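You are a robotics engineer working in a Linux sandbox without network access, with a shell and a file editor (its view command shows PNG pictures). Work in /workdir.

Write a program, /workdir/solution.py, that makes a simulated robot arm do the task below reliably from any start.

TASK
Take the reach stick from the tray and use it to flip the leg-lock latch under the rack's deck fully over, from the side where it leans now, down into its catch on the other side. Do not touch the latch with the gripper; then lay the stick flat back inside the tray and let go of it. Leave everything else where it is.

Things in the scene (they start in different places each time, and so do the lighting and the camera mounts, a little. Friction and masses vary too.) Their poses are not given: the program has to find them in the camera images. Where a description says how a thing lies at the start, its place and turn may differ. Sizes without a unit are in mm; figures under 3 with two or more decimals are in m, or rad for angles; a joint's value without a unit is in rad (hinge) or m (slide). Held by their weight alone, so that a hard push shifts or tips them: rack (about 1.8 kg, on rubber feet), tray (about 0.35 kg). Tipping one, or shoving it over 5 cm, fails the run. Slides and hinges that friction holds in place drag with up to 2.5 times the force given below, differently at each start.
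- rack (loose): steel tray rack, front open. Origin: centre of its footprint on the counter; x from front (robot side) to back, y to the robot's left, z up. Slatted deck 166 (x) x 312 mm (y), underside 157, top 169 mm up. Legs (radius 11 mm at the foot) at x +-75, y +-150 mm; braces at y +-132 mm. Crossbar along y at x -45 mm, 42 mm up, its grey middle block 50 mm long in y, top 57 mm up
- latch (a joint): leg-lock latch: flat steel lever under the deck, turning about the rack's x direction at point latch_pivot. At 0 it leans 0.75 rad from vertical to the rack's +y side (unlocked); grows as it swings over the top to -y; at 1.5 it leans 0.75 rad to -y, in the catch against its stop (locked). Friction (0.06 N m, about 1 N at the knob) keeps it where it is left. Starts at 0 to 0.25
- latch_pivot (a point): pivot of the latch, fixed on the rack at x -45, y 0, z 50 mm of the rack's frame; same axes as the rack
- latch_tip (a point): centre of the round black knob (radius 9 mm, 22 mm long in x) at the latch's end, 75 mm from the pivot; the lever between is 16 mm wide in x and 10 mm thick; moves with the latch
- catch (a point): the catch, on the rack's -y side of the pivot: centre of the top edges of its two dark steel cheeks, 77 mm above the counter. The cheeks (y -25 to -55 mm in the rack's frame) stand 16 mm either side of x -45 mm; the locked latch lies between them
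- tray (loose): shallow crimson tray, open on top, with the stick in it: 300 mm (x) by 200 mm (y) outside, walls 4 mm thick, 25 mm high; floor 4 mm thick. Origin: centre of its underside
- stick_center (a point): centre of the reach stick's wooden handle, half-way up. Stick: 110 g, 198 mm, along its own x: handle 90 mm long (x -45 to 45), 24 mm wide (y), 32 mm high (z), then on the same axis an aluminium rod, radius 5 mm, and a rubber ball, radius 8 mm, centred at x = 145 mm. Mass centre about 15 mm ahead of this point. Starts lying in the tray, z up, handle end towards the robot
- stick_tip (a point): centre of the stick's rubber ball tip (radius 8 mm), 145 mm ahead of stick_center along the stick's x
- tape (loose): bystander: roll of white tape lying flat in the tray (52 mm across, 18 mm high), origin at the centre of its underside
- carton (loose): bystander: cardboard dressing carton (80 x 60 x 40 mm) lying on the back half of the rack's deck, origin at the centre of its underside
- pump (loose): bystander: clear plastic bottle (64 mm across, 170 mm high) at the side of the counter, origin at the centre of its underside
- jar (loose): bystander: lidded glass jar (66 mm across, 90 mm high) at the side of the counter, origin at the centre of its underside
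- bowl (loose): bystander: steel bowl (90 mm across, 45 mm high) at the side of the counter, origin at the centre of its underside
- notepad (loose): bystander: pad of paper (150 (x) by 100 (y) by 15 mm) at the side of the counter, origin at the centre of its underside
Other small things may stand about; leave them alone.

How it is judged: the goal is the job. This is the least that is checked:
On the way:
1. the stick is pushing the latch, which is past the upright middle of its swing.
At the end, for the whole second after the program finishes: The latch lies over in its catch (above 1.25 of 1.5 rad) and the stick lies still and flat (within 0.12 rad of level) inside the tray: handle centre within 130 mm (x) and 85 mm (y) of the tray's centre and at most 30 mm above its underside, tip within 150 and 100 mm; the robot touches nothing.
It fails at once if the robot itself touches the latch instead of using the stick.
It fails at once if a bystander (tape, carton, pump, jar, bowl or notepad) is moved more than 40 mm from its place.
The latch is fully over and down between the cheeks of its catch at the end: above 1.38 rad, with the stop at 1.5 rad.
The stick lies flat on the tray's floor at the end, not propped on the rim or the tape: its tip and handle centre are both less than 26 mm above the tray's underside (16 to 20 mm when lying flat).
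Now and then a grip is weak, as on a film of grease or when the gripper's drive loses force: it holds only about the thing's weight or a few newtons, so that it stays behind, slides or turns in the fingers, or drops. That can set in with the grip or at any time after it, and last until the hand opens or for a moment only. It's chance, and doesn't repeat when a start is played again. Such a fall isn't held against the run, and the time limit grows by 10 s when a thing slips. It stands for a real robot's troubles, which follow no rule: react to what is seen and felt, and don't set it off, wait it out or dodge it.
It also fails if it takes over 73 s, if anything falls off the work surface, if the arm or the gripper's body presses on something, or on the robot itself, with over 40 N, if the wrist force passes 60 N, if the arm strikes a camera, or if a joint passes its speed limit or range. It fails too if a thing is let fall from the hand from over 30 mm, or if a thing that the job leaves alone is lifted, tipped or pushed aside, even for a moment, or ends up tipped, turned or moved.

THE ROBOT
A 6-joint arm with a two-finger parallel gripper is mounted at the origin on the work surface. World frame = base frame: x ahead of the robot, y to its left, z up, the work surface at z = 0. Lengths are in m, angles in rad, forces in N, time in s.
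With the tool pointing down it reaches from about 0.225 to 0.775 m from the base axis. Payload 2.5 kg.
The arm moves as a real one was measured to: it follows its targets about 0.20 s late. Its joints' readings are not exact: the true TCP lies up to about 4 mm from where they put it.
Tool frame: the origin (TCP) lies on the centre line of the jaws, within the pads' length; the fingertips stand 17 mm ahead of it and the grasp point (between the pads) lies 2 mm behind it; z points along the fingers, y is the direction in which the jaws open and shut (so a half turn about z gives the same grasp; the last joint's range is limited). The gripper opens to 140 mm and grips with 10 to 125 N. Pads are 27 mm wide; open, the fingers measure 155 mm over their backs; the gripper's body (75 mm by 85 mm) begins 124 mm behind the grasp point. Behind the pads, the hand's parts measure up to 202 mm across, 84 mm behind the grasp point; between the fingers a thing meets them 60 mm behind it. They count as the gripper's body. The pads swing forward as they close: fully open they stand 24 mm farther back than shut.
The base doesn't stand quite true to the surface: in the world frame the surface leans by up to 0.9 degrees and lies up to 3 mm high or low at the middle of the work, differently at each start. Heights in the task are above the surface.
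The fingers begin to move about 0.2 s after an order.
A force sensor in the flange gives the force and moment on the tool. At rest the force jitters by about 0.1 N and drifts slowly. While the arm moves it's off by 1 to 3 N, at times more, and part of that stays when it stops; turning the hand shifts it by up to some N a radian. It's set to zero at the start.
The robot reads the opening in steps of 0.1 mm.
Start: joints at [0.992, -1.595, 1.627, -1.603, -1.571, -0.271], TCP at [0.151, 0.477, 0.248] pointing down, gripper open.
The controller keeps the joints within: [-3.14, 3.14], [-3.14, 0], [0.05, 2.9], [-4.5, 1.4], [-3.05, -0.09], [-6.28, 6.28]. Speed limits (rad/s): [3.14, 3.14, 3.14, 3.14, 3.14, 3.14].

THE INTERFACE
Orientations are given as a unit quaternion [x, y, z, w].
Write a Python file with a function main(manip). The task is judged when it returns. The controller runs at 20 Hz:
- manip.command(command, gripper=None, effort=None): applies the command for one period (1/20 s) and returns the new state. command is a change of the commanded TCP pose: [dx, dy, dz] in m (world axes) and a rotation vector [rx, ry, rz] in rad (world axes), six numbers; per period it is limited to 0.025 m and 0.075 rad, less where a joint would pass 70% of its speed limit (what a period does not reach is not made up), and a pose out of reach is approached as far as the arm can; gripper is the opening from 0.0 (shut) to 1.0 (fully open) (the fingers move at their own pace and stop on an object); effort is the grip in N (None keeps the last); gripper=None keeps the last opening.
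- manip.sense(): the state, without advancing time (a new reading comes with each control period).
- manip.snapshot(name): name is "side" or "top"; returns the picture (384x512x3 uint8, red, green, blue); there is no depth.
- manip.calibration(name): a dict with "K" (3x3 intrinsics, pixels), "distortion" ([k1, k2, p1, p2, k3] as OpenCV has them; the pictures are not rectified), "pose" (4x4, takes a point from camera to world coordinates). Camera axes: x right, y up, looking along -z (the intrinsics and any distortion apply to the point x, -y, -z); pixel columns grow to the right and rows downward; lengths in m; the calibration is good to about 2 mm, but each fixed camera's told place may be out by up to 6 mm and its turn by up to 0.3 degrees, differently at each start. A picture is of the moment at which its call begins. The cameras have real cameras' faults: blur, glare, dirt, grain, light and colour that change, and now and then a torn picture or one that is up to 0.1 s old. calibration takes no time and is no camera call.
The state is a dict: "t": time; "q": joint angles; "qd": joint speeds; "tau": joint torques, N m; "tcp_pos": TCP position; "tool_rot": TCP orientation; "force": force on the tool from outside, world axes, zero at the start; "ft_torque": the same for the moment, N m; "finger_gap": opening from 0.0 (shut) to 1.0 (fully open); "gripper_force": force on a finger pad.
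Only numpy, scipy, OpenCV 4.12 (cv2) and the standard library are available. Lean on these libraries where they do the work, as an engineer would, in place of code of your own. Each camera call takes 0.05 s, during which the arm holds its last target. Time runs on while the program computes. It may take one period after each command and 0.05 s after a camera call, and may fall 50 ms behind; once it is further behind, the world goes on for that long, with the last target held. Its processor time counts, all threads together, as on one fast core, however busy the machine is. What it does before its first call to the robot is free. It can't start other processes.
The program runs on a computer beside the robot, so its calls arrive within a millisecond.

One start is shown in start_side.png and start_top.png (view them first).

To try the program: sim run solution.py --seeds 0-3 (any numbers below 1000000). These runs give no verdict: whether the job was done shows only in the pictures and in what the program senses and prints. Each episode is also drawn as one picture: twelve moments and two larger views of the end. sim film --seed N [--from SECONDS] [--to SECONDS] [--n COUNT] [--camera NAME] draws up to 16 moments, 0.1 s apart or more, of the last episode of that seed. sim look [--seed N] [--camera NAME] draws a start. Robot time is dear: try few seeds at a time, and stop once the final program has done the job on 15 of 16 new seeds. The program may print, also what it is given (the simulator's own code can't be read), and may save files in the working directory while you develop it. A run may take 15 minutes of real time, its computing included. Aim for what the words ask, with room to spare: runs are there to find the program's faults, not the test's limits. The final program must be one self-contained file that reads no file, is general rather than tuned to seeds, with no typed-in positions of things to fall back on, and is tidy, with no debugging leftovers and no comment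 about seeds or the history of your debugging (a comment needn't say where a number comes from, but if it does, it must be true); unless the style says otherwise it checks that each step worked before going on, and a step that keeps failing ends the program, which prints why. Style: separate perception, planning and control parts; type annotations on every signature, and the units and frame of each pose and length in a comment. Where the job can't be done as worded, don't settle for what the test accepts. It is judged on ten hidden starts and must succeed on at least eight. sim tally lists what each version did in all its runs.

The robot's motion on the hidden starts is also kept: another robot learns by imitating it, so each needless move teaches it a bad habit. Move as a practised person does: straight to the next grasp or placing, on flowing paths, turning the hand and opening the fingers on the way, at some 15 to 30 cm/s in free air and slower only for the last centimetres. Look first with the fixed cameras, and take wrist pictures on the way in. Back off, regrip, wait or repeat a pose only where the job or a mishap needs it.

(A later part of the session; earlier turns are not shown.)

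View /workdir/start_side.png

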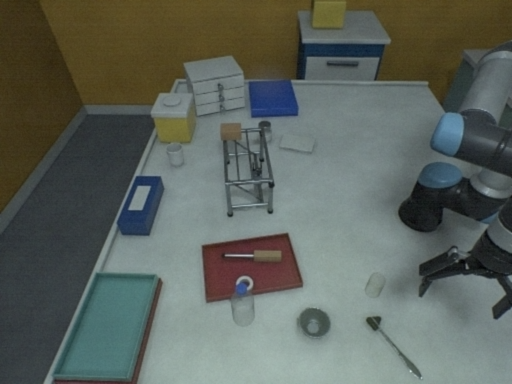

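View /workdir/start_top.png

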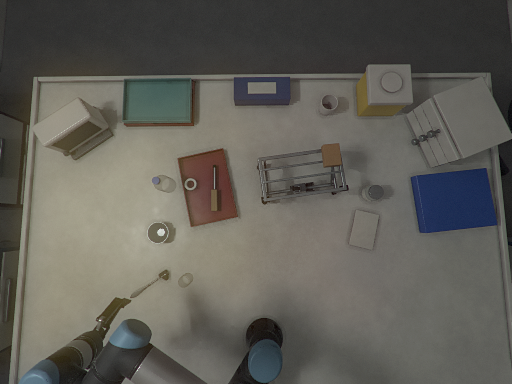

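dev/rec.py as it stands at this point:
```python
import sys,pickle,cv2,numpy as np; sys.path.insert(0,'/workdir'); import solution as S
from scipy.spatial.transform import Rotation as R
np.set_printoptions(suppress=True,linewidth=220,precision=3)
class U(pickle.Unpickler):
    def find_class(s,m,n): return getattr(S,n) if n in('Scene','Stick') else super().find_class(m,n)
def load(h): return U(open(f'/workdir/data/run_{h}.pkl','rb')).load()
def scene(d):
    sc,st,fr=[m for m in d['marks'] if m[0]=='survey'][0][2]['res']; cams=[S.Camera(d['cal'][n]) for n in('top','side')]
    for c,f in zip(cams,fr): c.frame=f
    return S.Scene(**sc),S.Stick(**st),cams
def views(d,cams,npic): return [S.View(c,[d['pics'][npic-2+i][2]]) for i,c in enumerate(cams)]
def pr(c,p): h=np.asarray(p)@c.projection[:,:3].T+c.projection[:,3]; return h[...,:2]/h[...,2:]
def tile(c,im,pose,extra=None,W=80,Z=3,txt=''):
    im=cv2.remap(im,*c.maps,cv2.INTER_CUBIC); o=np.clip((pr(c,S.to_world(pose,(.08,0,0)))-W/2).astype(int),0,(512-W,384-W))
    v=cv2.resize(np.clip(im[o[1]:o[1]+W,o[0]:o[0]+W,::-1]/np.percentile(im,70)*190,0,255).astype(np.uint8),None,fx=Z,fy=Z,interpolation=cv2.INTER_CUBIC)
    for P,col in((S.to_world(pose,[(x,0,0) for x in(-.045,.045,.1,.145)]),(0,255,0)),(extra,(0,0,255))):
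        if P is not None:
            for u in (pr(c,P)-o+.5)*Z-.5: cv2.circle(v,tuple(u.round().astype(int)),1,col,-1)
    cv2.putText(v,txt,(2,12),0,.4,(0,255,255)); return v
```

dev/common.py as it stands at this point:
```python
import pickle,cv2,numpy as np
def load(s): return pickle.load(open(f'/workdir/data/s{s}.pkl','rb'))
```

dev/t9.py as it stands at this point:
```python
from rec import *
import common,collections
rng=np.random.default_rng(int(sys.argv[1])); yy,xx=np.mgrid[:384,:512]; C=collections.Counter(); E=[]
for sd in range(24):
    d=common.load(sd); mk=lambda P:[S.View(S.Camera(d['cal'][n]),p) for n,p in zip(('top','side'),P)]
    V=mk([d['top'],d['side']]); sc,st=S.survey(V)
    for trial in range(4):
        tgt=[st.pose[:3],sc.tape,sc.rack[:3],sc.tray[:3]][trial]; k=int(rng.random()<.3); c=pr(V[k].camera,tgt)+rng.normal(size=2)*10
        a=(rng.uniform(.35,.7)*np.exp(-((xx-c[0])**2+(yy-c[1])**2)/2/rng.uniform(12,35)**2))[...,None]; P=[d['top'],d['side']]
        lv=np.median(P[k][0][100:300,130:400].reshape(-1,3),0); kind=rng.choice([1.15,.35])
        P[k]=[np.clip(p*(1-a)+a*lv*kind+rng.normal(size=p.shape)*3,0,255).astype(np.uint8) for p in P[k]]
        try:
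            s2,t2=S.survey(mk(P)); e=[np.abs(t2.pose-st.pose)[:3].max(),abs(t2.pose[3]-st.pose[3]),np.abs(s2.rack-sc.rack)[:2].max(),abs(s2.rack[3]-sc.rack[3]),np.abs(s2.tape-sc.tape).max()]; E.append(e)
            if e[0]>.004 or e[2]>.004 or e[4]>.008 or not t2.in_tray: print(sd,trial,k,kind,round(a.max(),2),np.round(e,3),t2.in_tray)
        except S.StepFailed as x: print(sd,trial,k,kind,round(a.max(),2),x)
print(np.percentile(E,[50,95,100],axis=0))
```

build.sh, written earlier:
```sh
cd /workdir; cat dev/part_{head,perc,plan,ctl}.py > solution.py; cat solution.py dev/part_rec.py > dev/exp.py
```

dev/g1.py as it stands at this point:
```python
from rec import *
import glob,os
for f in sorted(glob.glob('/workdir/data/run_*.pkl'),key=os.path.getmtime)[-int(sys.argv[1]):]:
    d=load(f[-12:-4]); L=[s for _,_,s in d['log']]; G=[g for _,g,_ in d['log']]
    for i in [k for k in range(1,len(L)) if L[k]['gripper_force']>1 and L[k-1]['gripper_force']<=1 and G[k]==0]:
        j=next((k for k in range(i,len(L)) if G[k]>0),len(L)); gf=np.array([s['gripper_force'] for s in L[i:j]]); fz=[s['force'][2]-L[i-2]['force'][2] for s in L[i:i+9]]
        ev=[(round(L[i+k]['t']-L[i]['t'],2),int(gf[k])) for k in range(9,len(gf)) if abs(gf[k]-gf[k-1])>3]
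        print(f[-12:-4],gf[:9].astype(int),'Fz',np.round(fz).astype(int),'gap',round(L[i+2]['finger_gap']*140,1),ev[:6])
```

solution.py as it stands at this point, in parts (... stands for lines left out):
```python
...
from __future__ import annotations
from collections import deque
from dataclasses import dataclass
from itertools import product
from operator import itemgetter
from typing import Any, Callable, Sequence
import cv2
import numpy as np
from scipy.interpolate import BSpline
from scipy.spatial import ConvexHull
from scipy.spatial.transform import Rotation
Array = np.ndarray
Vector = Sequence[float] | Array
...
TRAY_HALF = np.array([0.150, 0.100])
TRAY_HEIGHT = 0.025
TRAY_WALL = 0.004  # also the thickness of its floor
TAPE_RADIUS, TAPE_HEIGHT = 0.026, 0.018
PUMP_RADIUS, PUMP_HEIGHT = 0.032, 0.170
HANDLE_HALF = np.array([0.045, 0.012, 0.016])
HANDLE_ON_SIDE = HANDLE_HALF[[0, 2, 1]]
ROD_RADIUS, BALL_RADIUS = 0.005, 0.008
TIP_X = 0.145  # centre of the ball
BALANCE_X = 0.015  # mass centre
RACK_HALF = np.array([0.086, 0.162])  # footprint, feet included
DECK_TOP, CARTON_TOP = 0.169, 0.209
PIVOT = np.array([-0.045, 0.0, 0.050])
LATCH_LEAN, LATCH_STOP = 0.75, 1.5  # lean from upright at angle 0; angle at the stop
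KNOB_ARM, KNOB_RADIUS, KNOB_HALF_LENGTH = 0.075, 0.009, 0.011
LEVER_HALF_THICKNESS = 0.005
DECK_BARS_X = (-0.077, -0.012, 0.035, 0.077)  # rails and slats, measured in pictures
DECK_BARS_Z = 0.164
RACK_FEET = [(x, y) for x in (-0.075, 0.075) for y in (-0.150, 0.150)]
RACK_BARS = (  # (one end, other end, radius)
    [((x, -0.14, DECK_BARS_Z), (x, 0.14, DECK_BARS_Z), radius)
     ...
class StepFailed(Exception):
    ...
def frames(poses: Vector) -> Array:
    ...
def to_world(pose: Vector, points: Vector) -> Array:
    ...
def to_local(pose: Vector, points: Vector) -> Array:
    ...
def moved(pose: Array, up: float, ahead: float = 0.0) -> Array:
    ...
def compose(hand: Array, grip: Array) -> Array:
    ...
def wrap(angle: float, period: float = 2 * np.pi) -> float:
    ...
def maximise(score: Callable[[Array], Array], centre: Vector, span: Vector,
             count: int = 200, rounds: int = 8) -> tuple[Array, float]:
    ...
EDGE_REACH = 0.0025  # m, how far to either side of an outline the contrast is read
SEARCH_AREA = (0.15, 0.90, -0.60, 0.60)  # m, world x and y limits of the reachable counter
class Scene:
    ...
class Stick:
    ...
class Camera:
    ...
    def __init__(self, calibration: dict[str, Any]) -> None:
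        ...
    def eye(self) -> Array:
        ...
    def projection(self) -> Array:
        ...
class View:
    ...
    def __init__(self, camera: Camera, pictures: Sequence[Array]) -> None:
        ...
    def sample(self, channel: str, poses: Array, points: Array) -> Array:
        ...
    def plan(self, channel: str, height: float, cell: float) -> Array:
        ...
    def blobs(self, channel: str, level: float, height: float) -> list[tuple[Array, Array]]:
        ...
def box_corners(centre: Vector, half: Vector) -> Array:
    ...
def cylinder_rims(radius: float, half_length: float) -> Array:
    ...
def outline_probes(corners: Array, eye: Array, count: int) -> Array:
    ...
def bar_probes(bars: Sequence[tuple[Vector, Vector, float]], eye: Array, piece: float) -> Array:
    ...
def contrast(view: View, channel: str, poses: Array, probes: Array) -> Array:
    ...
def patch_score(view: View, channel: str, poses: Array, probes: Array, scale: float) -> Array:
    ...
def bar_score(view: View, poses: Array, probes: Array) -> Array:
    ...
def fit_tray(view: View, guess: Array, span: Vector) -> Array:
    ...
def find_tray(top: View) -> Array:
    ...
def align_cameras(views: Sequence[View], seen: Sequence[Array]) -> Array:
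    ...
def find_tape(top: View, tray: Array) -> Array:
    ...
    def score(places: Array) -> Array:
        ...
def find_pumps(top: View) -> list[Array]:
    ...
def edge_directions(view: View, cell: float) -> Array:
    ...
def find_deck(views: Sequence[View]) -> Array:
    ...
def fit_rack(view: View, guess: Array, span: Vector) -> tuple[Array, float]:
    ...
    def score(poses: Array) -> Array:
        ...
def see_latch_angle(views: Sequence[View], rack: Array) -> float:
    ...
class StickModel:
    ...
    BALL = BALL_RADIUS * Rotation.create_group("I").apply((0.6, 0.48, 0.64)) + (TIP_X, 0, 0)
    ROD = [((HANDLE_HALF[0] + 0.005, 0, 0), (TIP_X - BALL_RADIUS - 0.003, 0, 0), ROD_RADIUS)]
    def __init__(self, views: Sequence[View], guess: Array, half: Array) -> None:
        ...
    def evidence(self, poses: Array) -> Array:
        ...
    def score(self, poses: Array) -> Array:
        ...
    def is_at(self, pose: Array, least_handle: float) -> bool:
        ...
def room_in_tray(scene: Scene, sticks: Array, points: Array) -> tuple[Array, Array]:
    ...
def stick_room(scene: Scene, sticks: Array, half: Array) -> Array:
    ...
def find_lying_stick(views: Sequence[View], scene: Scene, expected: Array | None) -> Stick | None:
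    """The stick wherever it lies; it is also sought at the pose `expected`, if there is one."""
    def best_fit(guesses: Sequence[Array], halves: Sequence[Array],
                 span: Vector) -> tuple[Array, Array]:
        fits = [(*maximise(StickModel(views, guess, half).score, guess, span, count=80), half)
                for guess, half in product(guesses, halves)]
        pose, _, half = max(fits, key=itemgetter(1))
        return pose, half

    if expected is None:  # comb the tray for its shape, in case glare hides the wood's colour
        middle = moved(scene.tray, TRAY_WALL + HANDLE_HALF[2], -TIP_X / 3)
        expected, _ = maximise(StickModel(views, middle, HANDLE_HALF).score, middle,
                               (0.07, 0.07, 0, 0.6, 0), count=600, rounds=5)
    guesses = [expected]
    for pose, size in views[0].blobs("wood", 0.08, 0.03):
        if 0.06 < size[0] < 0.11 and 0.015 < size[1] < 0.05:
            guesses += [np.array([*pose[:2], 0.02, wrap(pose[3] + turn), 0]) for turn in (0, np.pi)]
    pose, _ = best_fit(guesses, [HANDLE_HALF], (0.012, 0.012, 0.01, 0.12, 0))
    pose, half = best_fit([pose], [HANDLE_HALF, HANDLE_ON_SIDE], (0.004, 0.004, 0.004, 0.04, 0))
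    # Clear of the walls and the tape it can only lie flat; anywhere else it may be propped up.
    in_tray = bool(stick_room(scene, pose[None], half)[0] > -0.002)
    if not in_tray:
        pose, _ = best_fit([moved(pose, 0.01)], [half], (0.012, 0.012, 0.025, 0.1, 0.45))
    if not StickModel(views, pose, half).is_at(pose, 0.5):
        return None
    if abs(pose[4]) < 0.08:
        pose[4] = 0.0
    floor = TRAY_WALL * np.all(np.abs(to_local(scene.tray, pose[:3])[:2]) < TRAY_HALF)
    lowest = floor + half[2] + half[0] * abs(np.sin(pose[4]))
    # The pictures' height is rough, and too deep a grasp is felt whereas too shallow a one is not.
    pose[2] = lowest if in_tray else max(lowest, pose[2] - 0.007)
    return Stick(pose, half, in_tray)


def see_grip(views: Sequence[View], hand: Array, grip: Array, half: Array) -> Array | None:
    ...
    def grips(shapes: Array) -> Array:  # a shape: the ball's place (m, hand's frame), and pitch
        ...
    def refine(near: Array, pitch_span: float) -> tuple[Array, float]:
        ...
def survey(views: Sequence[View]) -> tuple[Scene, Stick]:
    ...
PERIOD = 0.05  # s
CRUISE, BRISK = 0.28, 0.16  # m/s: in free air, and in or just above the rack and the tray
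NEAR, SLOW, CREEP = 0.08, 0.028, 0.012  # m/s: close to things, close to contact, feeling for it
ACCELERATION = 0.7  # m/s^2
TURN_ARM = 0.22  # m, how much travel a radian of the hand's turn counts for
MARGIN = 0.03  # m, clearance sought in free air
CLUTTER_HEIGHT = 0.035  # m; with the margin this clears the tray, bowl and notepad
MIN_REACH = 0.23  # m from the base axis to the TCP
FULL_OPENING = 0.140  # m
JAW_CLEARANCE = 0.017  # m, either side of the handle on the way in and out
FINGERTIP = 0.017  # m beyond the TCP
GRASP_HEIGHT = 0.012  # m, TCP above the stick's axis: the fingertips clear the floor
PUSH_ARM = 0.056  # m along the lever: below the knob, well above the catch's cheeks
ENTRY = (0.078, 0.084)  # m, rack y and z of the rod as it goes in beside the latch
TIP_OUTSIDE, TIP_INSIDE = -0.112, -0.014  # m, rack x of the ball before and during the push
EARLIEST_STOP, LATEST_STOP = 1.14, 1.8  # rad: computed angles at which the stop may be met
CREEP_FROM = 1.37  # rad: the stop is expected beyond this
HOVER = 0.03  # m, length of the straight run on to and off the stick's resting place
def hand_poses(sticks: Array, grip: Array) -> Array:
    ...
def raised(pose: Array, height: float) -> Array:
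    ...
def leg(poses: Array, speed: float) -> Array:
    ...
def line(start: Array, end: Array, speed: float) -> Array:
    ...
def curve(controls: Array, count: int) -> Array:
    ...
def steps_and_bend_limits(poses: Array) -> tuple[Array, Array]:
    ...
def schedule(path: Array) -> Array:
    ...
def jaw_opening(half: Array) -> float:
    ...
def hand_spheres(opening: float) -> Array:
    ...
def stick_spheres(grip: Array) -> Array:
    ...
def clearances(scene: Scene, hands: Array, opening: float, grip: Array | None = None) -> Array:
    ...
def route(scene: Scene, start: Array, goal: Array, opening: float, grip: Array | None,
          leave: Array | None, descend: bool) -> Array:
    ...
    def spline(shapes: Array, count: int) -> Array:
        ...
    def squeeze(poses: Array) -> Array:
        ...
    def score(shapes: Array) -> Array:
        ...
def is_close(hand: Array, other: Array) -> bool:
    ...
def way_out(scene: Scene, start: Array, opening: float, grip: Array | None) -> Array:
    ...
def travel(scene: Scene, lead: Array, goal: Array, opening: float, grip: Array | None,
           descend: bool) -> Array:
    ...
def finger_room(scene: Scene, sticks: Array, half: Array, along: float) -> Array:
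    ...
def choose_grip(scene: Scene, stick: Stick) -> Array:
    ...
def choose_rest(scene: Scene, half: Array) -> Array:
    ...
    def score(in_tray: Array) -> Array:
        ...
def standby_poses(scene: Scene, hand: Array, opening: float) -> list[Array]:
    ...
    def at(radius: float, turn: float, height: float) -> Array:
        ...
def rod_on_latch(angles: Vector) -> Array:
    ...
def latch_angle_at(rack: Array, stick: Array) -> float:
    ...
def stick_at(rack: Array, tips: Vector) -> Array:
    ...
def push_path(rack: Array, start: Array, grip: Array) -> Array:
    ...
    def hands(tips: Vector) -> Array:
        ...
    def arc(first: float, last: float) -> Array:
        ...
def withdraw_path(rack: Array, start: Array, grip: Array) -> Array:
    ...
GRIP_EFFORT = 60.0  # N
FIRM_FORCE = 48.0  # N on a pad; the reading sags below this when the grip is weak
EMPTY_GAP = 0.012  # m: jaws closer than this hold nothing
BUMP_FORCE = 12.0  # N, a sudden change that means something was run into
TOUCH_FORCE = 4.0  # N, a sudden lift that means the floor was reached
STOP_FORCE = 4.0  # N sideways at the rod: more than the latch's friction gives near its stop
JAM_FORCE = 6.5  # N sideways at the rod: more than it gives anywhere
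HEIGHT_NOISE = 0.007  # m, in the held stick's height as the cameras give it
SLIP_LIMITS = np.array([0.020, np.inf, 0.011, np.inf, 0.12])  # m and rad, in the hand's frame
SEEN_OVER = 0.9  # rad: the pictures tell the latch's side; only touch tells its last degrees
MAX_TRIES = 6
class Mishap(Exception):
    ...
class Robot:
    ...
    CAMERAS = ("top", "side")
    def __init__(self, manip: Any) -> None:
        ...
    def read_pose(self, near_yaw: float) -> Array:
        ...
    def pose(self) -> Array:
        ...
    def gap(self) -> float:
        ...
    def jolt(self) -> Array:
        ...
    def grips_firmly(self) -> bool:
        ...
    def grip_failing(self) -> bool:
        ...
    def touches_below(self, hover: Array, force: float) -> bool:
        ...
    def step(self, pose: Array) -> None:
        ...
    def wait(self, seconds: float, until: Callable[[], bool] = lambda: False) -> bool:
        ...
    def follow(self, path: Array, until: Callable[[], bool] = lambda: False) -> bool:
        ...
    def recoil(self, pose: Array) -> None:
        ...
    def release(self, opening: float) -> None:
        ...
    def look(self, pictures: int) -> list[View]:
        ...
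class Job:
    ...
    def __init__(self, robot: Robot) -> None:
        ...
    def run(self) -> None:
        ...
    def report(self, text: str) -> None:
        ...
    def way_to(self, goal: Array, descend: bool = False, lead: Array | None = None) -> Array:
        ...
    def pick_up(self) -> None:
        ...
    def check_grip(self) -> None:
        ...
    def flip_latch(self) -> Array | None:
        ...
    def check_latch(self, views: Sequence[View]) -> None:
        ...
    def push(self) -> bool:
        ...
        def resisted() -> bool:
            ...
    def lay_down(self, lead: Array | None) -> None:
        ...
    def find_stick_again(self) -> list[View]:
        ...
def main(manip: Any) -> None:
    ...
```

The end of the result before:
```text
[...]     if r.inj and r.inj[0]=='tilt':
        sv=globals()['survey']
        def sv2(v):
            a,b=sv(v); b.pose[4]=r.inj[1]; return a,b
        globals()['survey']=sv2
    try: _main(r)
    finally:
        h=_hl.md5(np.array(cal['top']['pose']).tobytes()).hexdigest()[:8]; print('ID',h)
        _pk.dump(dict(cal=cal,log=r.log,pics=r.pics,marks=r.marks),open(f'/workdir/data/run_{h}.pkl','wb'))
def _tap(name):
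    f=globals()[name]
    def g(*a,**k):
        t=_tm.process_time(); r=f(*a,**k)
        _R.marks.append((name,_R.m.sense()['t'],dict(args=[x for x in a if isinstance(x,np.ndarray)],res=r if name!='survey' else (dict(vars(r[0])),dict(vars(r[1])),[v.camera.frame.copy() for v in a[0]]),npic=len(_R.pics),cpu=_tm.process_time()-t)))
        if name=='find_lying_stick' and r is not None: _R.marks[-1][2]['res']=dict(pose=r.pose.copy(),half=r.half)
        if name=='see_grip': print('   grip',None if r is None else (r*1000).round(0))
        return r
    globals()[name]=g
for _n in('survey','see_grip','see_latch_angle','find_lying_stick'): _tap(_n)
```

```bash
cd /workdir/dev; cat > b1.py <<'E'
from rec import *
d=load('88af5481'); sc,st,cams=scene(d)
for m in d['marks']:
    if m[0]=='find_lying_stick' and m[2]['npic']>6:
        V=views(d,cams,m[2]['npic']); print(m[1],m[2]['npic'],m[2]['args'],m[2]['res'],round(m[2]['cpu'],3))
        for k,v in enumerate(V):
            for lev in(.04,.08,.14):
                print('  ',k,lev,[(p[[0,1,3]].round(3).tolist(),s.round(3).tolist()) for p,s in v.blobs('wood',lev,.02) if .04<s[0]<.2 and s[1]>.012])
E
OPENBLAS_NUM_THREADS=1 python3 b1.py
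```

```text
8.3667 8 [array([ 0.579, -0.209,  0.02 ,  0.607,  0.   ])] None 0.065
   0 0.04 [([0.753, 0.164, 0.245], [0.108, 0.077])]
   0 0.08 [([0.753, 0.164, 0.245], [0.1, 0.071])]
   0 0.14 []
   1 0.04 [([0.39, 0.099, 0.0], [0.099, 0.057]), ([0.748, -0.014, -1.31], [0.124, 0.107])]
   1 0.08 [([0.39, 0.101, 0.0], [0.087, 0.042]), ([0.748, -0.013, -1.326], [0.108, 0.095])]
   1 0.14 [([0.741, 0.011, 0.197], [0.065, 0.017])]
8.6667 14 [array([ 0.579, -0.209,  0.02 ,  0.607,  0.   ])] None 0.117
   0 0.04 [([0.753, 0.165, 0.245], [0.107, 0.076])]
   0 0.08 [([0.753, 0.164, 0.261], [0.1, 0.07])]
   0 0.14 []
   1 0.04 [([0.39, 0.099, 0.0], [0.099, 0.051]), ([0.748, -0.013, -1.3], [0.122, 0.105])]
   1 0.08 [([0.39, 0.101, 0.0], [0.087, 0.042]), ([0.748, -0.013, -1.326], [0.106, 0.092])]
   1 0.14 [([0.738, 0.012, 0.291], [0.059, 0.014])]
10.375 16 [array([ 0.579, -0.209,  0.02 ,  0.607,  0.   ])] None 0.106
   0 0.04 [([0.753, 0.165, 0.245], [0.106, 0.076])]
   0 0.08 [([0.753, 0.164, 0.245], [0.1, 0.07])]
   0 0.14 []
   1 0.04 [([0.388, 0.099, 0.0], [0.102, 0.057]), ([0.749, -0.013, -1.326], [0.123, 0.107])]
   1 0.08 [([0.39, 0.101, 0.0], [0.087, 0.042]), ([0.748, -0.013, -1.326], [0.108, 0.095])]
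   1 0.14 [([0.741, 0.012, 0.245], [0.068, 0.018])]
10.675 22 [array([ 0.579, -0.209,  0.02 ,  0.607,  0.   ])] None 0.132
   0 0.04 [([0.753, 0.164, 0.261], [0.108, 0.077])]
   0 0.08 [([0.753, 0.164, 0.227], [0.101, 0.071])]
   0 0.14 []
   1 0.04 [([0.388, 0.099, 0.0], [0.102, 0.057]), ([0.749, -0.013, -1.326], [0.123, 0.107])]
   1 0.08 [([0.39, 0.101, 0.0], [0.087, 0.042]), ([0.748, -0.013, -1.344], [0.107, 0.095])]
   1 0.14 [([0.741, 0.01, 0.165], [0.065, 0.018])]
13.2833 24 [array([ 0.579, -0.209,  0.02 ,  0.607,  0.   ])] None 0.097
   0 0.04 [([0.753, 0.164, 0.245], [0.108, 0.077])]
   0 0.08 [([0.753, 0.164, 0.227], [0.101, 0.072])]
   0 0.14 []
   1 0.04 [([0.388, 0.099, 0.0], [0.102, 0.057]), ([0.748, -0.013, -1.305], [0.124, 0.107])]
   1 0.08 [([0.39, 0.101, 0.0], [0.087, 0.042]), ([0.748, -0.013, -1.31], [0.108, 0.095])]
   1 0.14 [([0.741, 0.01, 0.18], [0.065, 0.018])]
13.5833 30 [array([ 0.579, -0.209,  0.02 ,  0.607,  0.   ])] None 0.101
   0 0.04 [([0.753, 0.165, 0.245], [0.106, 0.076])]
   0 0.08 [([0.753, 0.164, 0.266], [0.1, 0.07])]
   0 0.14 []
   1 0.04 [([0.388, 0.099, 0.0], [0.102, 0.057]), ([0.749, -0.013, -1.326], [0.123, 0.107])]
   1 0.08 [([0.39, 0.101, 0.0], [0.087, 0.042]), ([0.748, -0.013, -1.31], [0.108, 0.095])]
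   1 0.14 [([0.741, 0.011, 0.197], [0.065, 0.017])]
```

```bash
cd /workdir/dev; cat > e.py <<'E'
from ed import *
t=rd('perc')
t=rep(t,'''    for pose, size in views[0].blobs("wood", 0.08, 0.03):
        if 0.06 < size[0] < 0.11 and 0.015 < size[1] < 0.05:
''','''    for pose, size in (blob for view in views for blob in view.blobs("wood", 0.08, 0.022)):
        if 0.06 < size[0] < 0.12 and 0.015 < size[1] < 0.065:
''')
wr('perc',t)
E
cat ed.py; python3 e.py; bash build.sh; cat > b2.py <<'E'
from rec import *
import glob,time
T=[]
for f in sorted(glob.glob('/workdir/data/run_*.pkl')):
    h=f[-12:-4]
    try: d=load(h); sc,st,cams=scene(d)
    except Exception as e: continue
    for m in d['marks']:
        if m[0]=='find_lying_stick' and m[2]['npic']>6 and len(m[2]['args']):
            V=views(d,cams,m[2]['npic']); t=time.process_time(); r=S.find_lying_stick(V,sc,m[2]['args'][0].copy()); T.append(time.process_time()-t); o=m[2]['res']
            if (r is None)!=(o is None) or (r is not None and np.abs(r.pose-o['pose'])[:3].max()>.003): print(h,round(m[1],1),None if o is None else o['pose'],None if r is None else (r.pose,r.in_tray,r.half))
print(len(T),np.percentile(T,[50,100]))
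E
OPENBLAS_NUM_THREADS=1 python3 b2.py
```

```text
def rd(n): return open(f'/workdir/dev/part_{n}.py').read()
def wr(n,s): open(f'/workdir/dev/part_{n}.py','w').write(s)
def rep(t,a,b):
    assert a in t,a
    return t.replace(a,b)
def between(t,a,b,new):
    i=t.index(a); j=t.index(b,i); return t[:i]+new+t[j:]
Traceback (most recent call last):
  File "/workdir/dev/b2.py", line 10, in <module>
    V=views(d,cams,m[2]['npic']); t=time.process_time(); r=S.find_lying_stick(V,sc,m[2]['args'][0].copy()); T.append(time.process_time()-t); o=m[2]['res']
                                                                                   ^^^^^^^^^^^^^^^^^^^^
AttributeError: 'Scene' object has no attribute 'copy'
```

```bash
cd /workdir/dev; sed -i "s/and len(m\[2\]\['args'\]):/and len(m[2]['args']) and isinstance(m[2]['args'][0],np.ndarray) and (m[2]['res'] is None or isinstance(m[2]['res'],dict)):/" b2.py; OPENBLAS_NUM_THREADS=1 python3 b2.py
```

```text
264c0f9d 14.8 [ 0.527  0.085  0.035 -0.347  0.   ] (array([ 0.528,  0.085,  0.027, -0.347,  0.   ]), False, array([0.045, 0.016, 0.012]))
88af5481 8.4 None (array([ 0.388,  0.097,  0.014, -0.032,  0.   ]), False, array([0.045, 0.016, 0.012]))
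88af5481 8.7 None (array([ 0.388,  0.097,  0.016, -0.033,  0.   ]), False, array([0.045, 0.012, 0.016]))
88af5481 10.4 None (array([ 0.388,  0.097,  0.016, -0.034,  0.   ]), False, array([0.045, 0.012, 0.016]))
88af5481 10.7 None (array([ 0.387,  0.098,  0.016, -0.037,  0.   ]), False, array([0.045, 0.012, 0.016]))
88af5481 13.3 None (array([ 0.387,  0.097,  0.012, -0.029,  0.   ]), False, array([0.045, 0.016, 0.012]))
88af5481 13.6 None (array([ 0.388,  0.098,  0.016, -0.036,  0.   ]), False, array([0.045, 0.012, 0.016]))
bbb037ac 7.5 [ 0.464  0.01   0.034 -0.333  0.   ] (array([ 0.465,  0.01 ,  0.025, -0.336,  0.   ]), False, array([0.045, 0.012, 0.016]))
55 [0.286 0.493]
```

```bash
cd /workdir/dev; nproc; uptime; cat > b3.py <<'E'
from rec import *
import common,time
T=[];N=[]
for sd in range(24):
    d=common.load(sd); V=[S.View(S.Camera(d['cal'][n]),d[n]) for n in('top','side')]
    t=time.process_time(); sc,st=S.survey(V); t1=time.process_time(); S.find_lying_stick(V,sc,st.pose); T.append((t1-t,time.process_time()-t1))
    N.append([sum(.06<s[0]<.12 and .015<s[1]<.065 for p,s in v.blobs('wood',.08,.022)) for v in V])
print(np.percentile(T,[50,100],axis=0)); print(np.array(N).T)
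E
OPENBLAS_NUM_THREADS=1 python3 b3.py; for i in 0 1 2; do OPENBLAS_NUM_THREADS=1 python3 t9.py $i & done; wait
```

```text
4
 09:20:38 up 54 min,  0 users,  load average: 0.94, 2.08, 1.81
[[0.912 0.26 ]
 [1.701 0.321]]
[[1 1 1 1 1 1 1 1 1 1 1 1 1 1 1 1 1 1 1 1 1 1 1 1]
 [1 1 1 1 1 1 1 0 1 1 1 1 1 1 2 2 1 1 1 0 1 2 1 1]]
4 2 0 1.15 0.5 [0.    0.003 0.005 0.004 0.   ] True
4 3 0 0.35 0.5 [0.    0.002 0.005 0.004 0.001] True
22 2 1 0.35 0.61 [0.004 0.001 0.    0.    0.003] True
[[0.    0.001 0.    0.001 0.   ]
 [0.002 0.005 0.001 0.003 0.002]
 [0.004 0.009 0.005 0.006 0.005]]
3 0 1 1.15 0.67 [0.006 0.009 0.    0.    0.004] True
4 0 0 1.15 0.43 [0.    0.003 0.005 0.003 0.   ] True
4 1 1 0.35 0.62 [0.002 0.011 0.005 0.004 0.002] True
4 2 0 1.15 0.54 [0.    0.002 0.005 0.004 0.001] True
4 3 1 1.15 0.46 [0.001 0.001 0.005 0.003 0.002] True
23 0 1 0.35 0.46 [0.004 0.002 0.    0.    0.003] True
[[0.    0.002 0.    0.    0.   ]
 [0.002 0.008 0.    0.002 0.002]
 [0.006 0.012 0.005 0.004 0.006]]
3 0 1 1.15 0.46 [0.005 0.008 0.    0.001 0.003] True
3 1 1 0.35 0.44 [0.007 0.009 0.    0.001 0.005] True
4 0 1 0.35 0.67 [0.002 0.001 0.006 0.003 0.002] True
4 1 0 1.15 0.4 [0.    0.001 0.005 0.004 0.   ] True
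4 3 0 0.35 0.59 [0.    0.002 0.006 0.004 0.001] True
[[0.    0.001 0.    0.    0.   ]
 [0.003 0.007 0.001 0.003 0.002]
 [0.007 0.012 0.006 0.005 0.005]]
```

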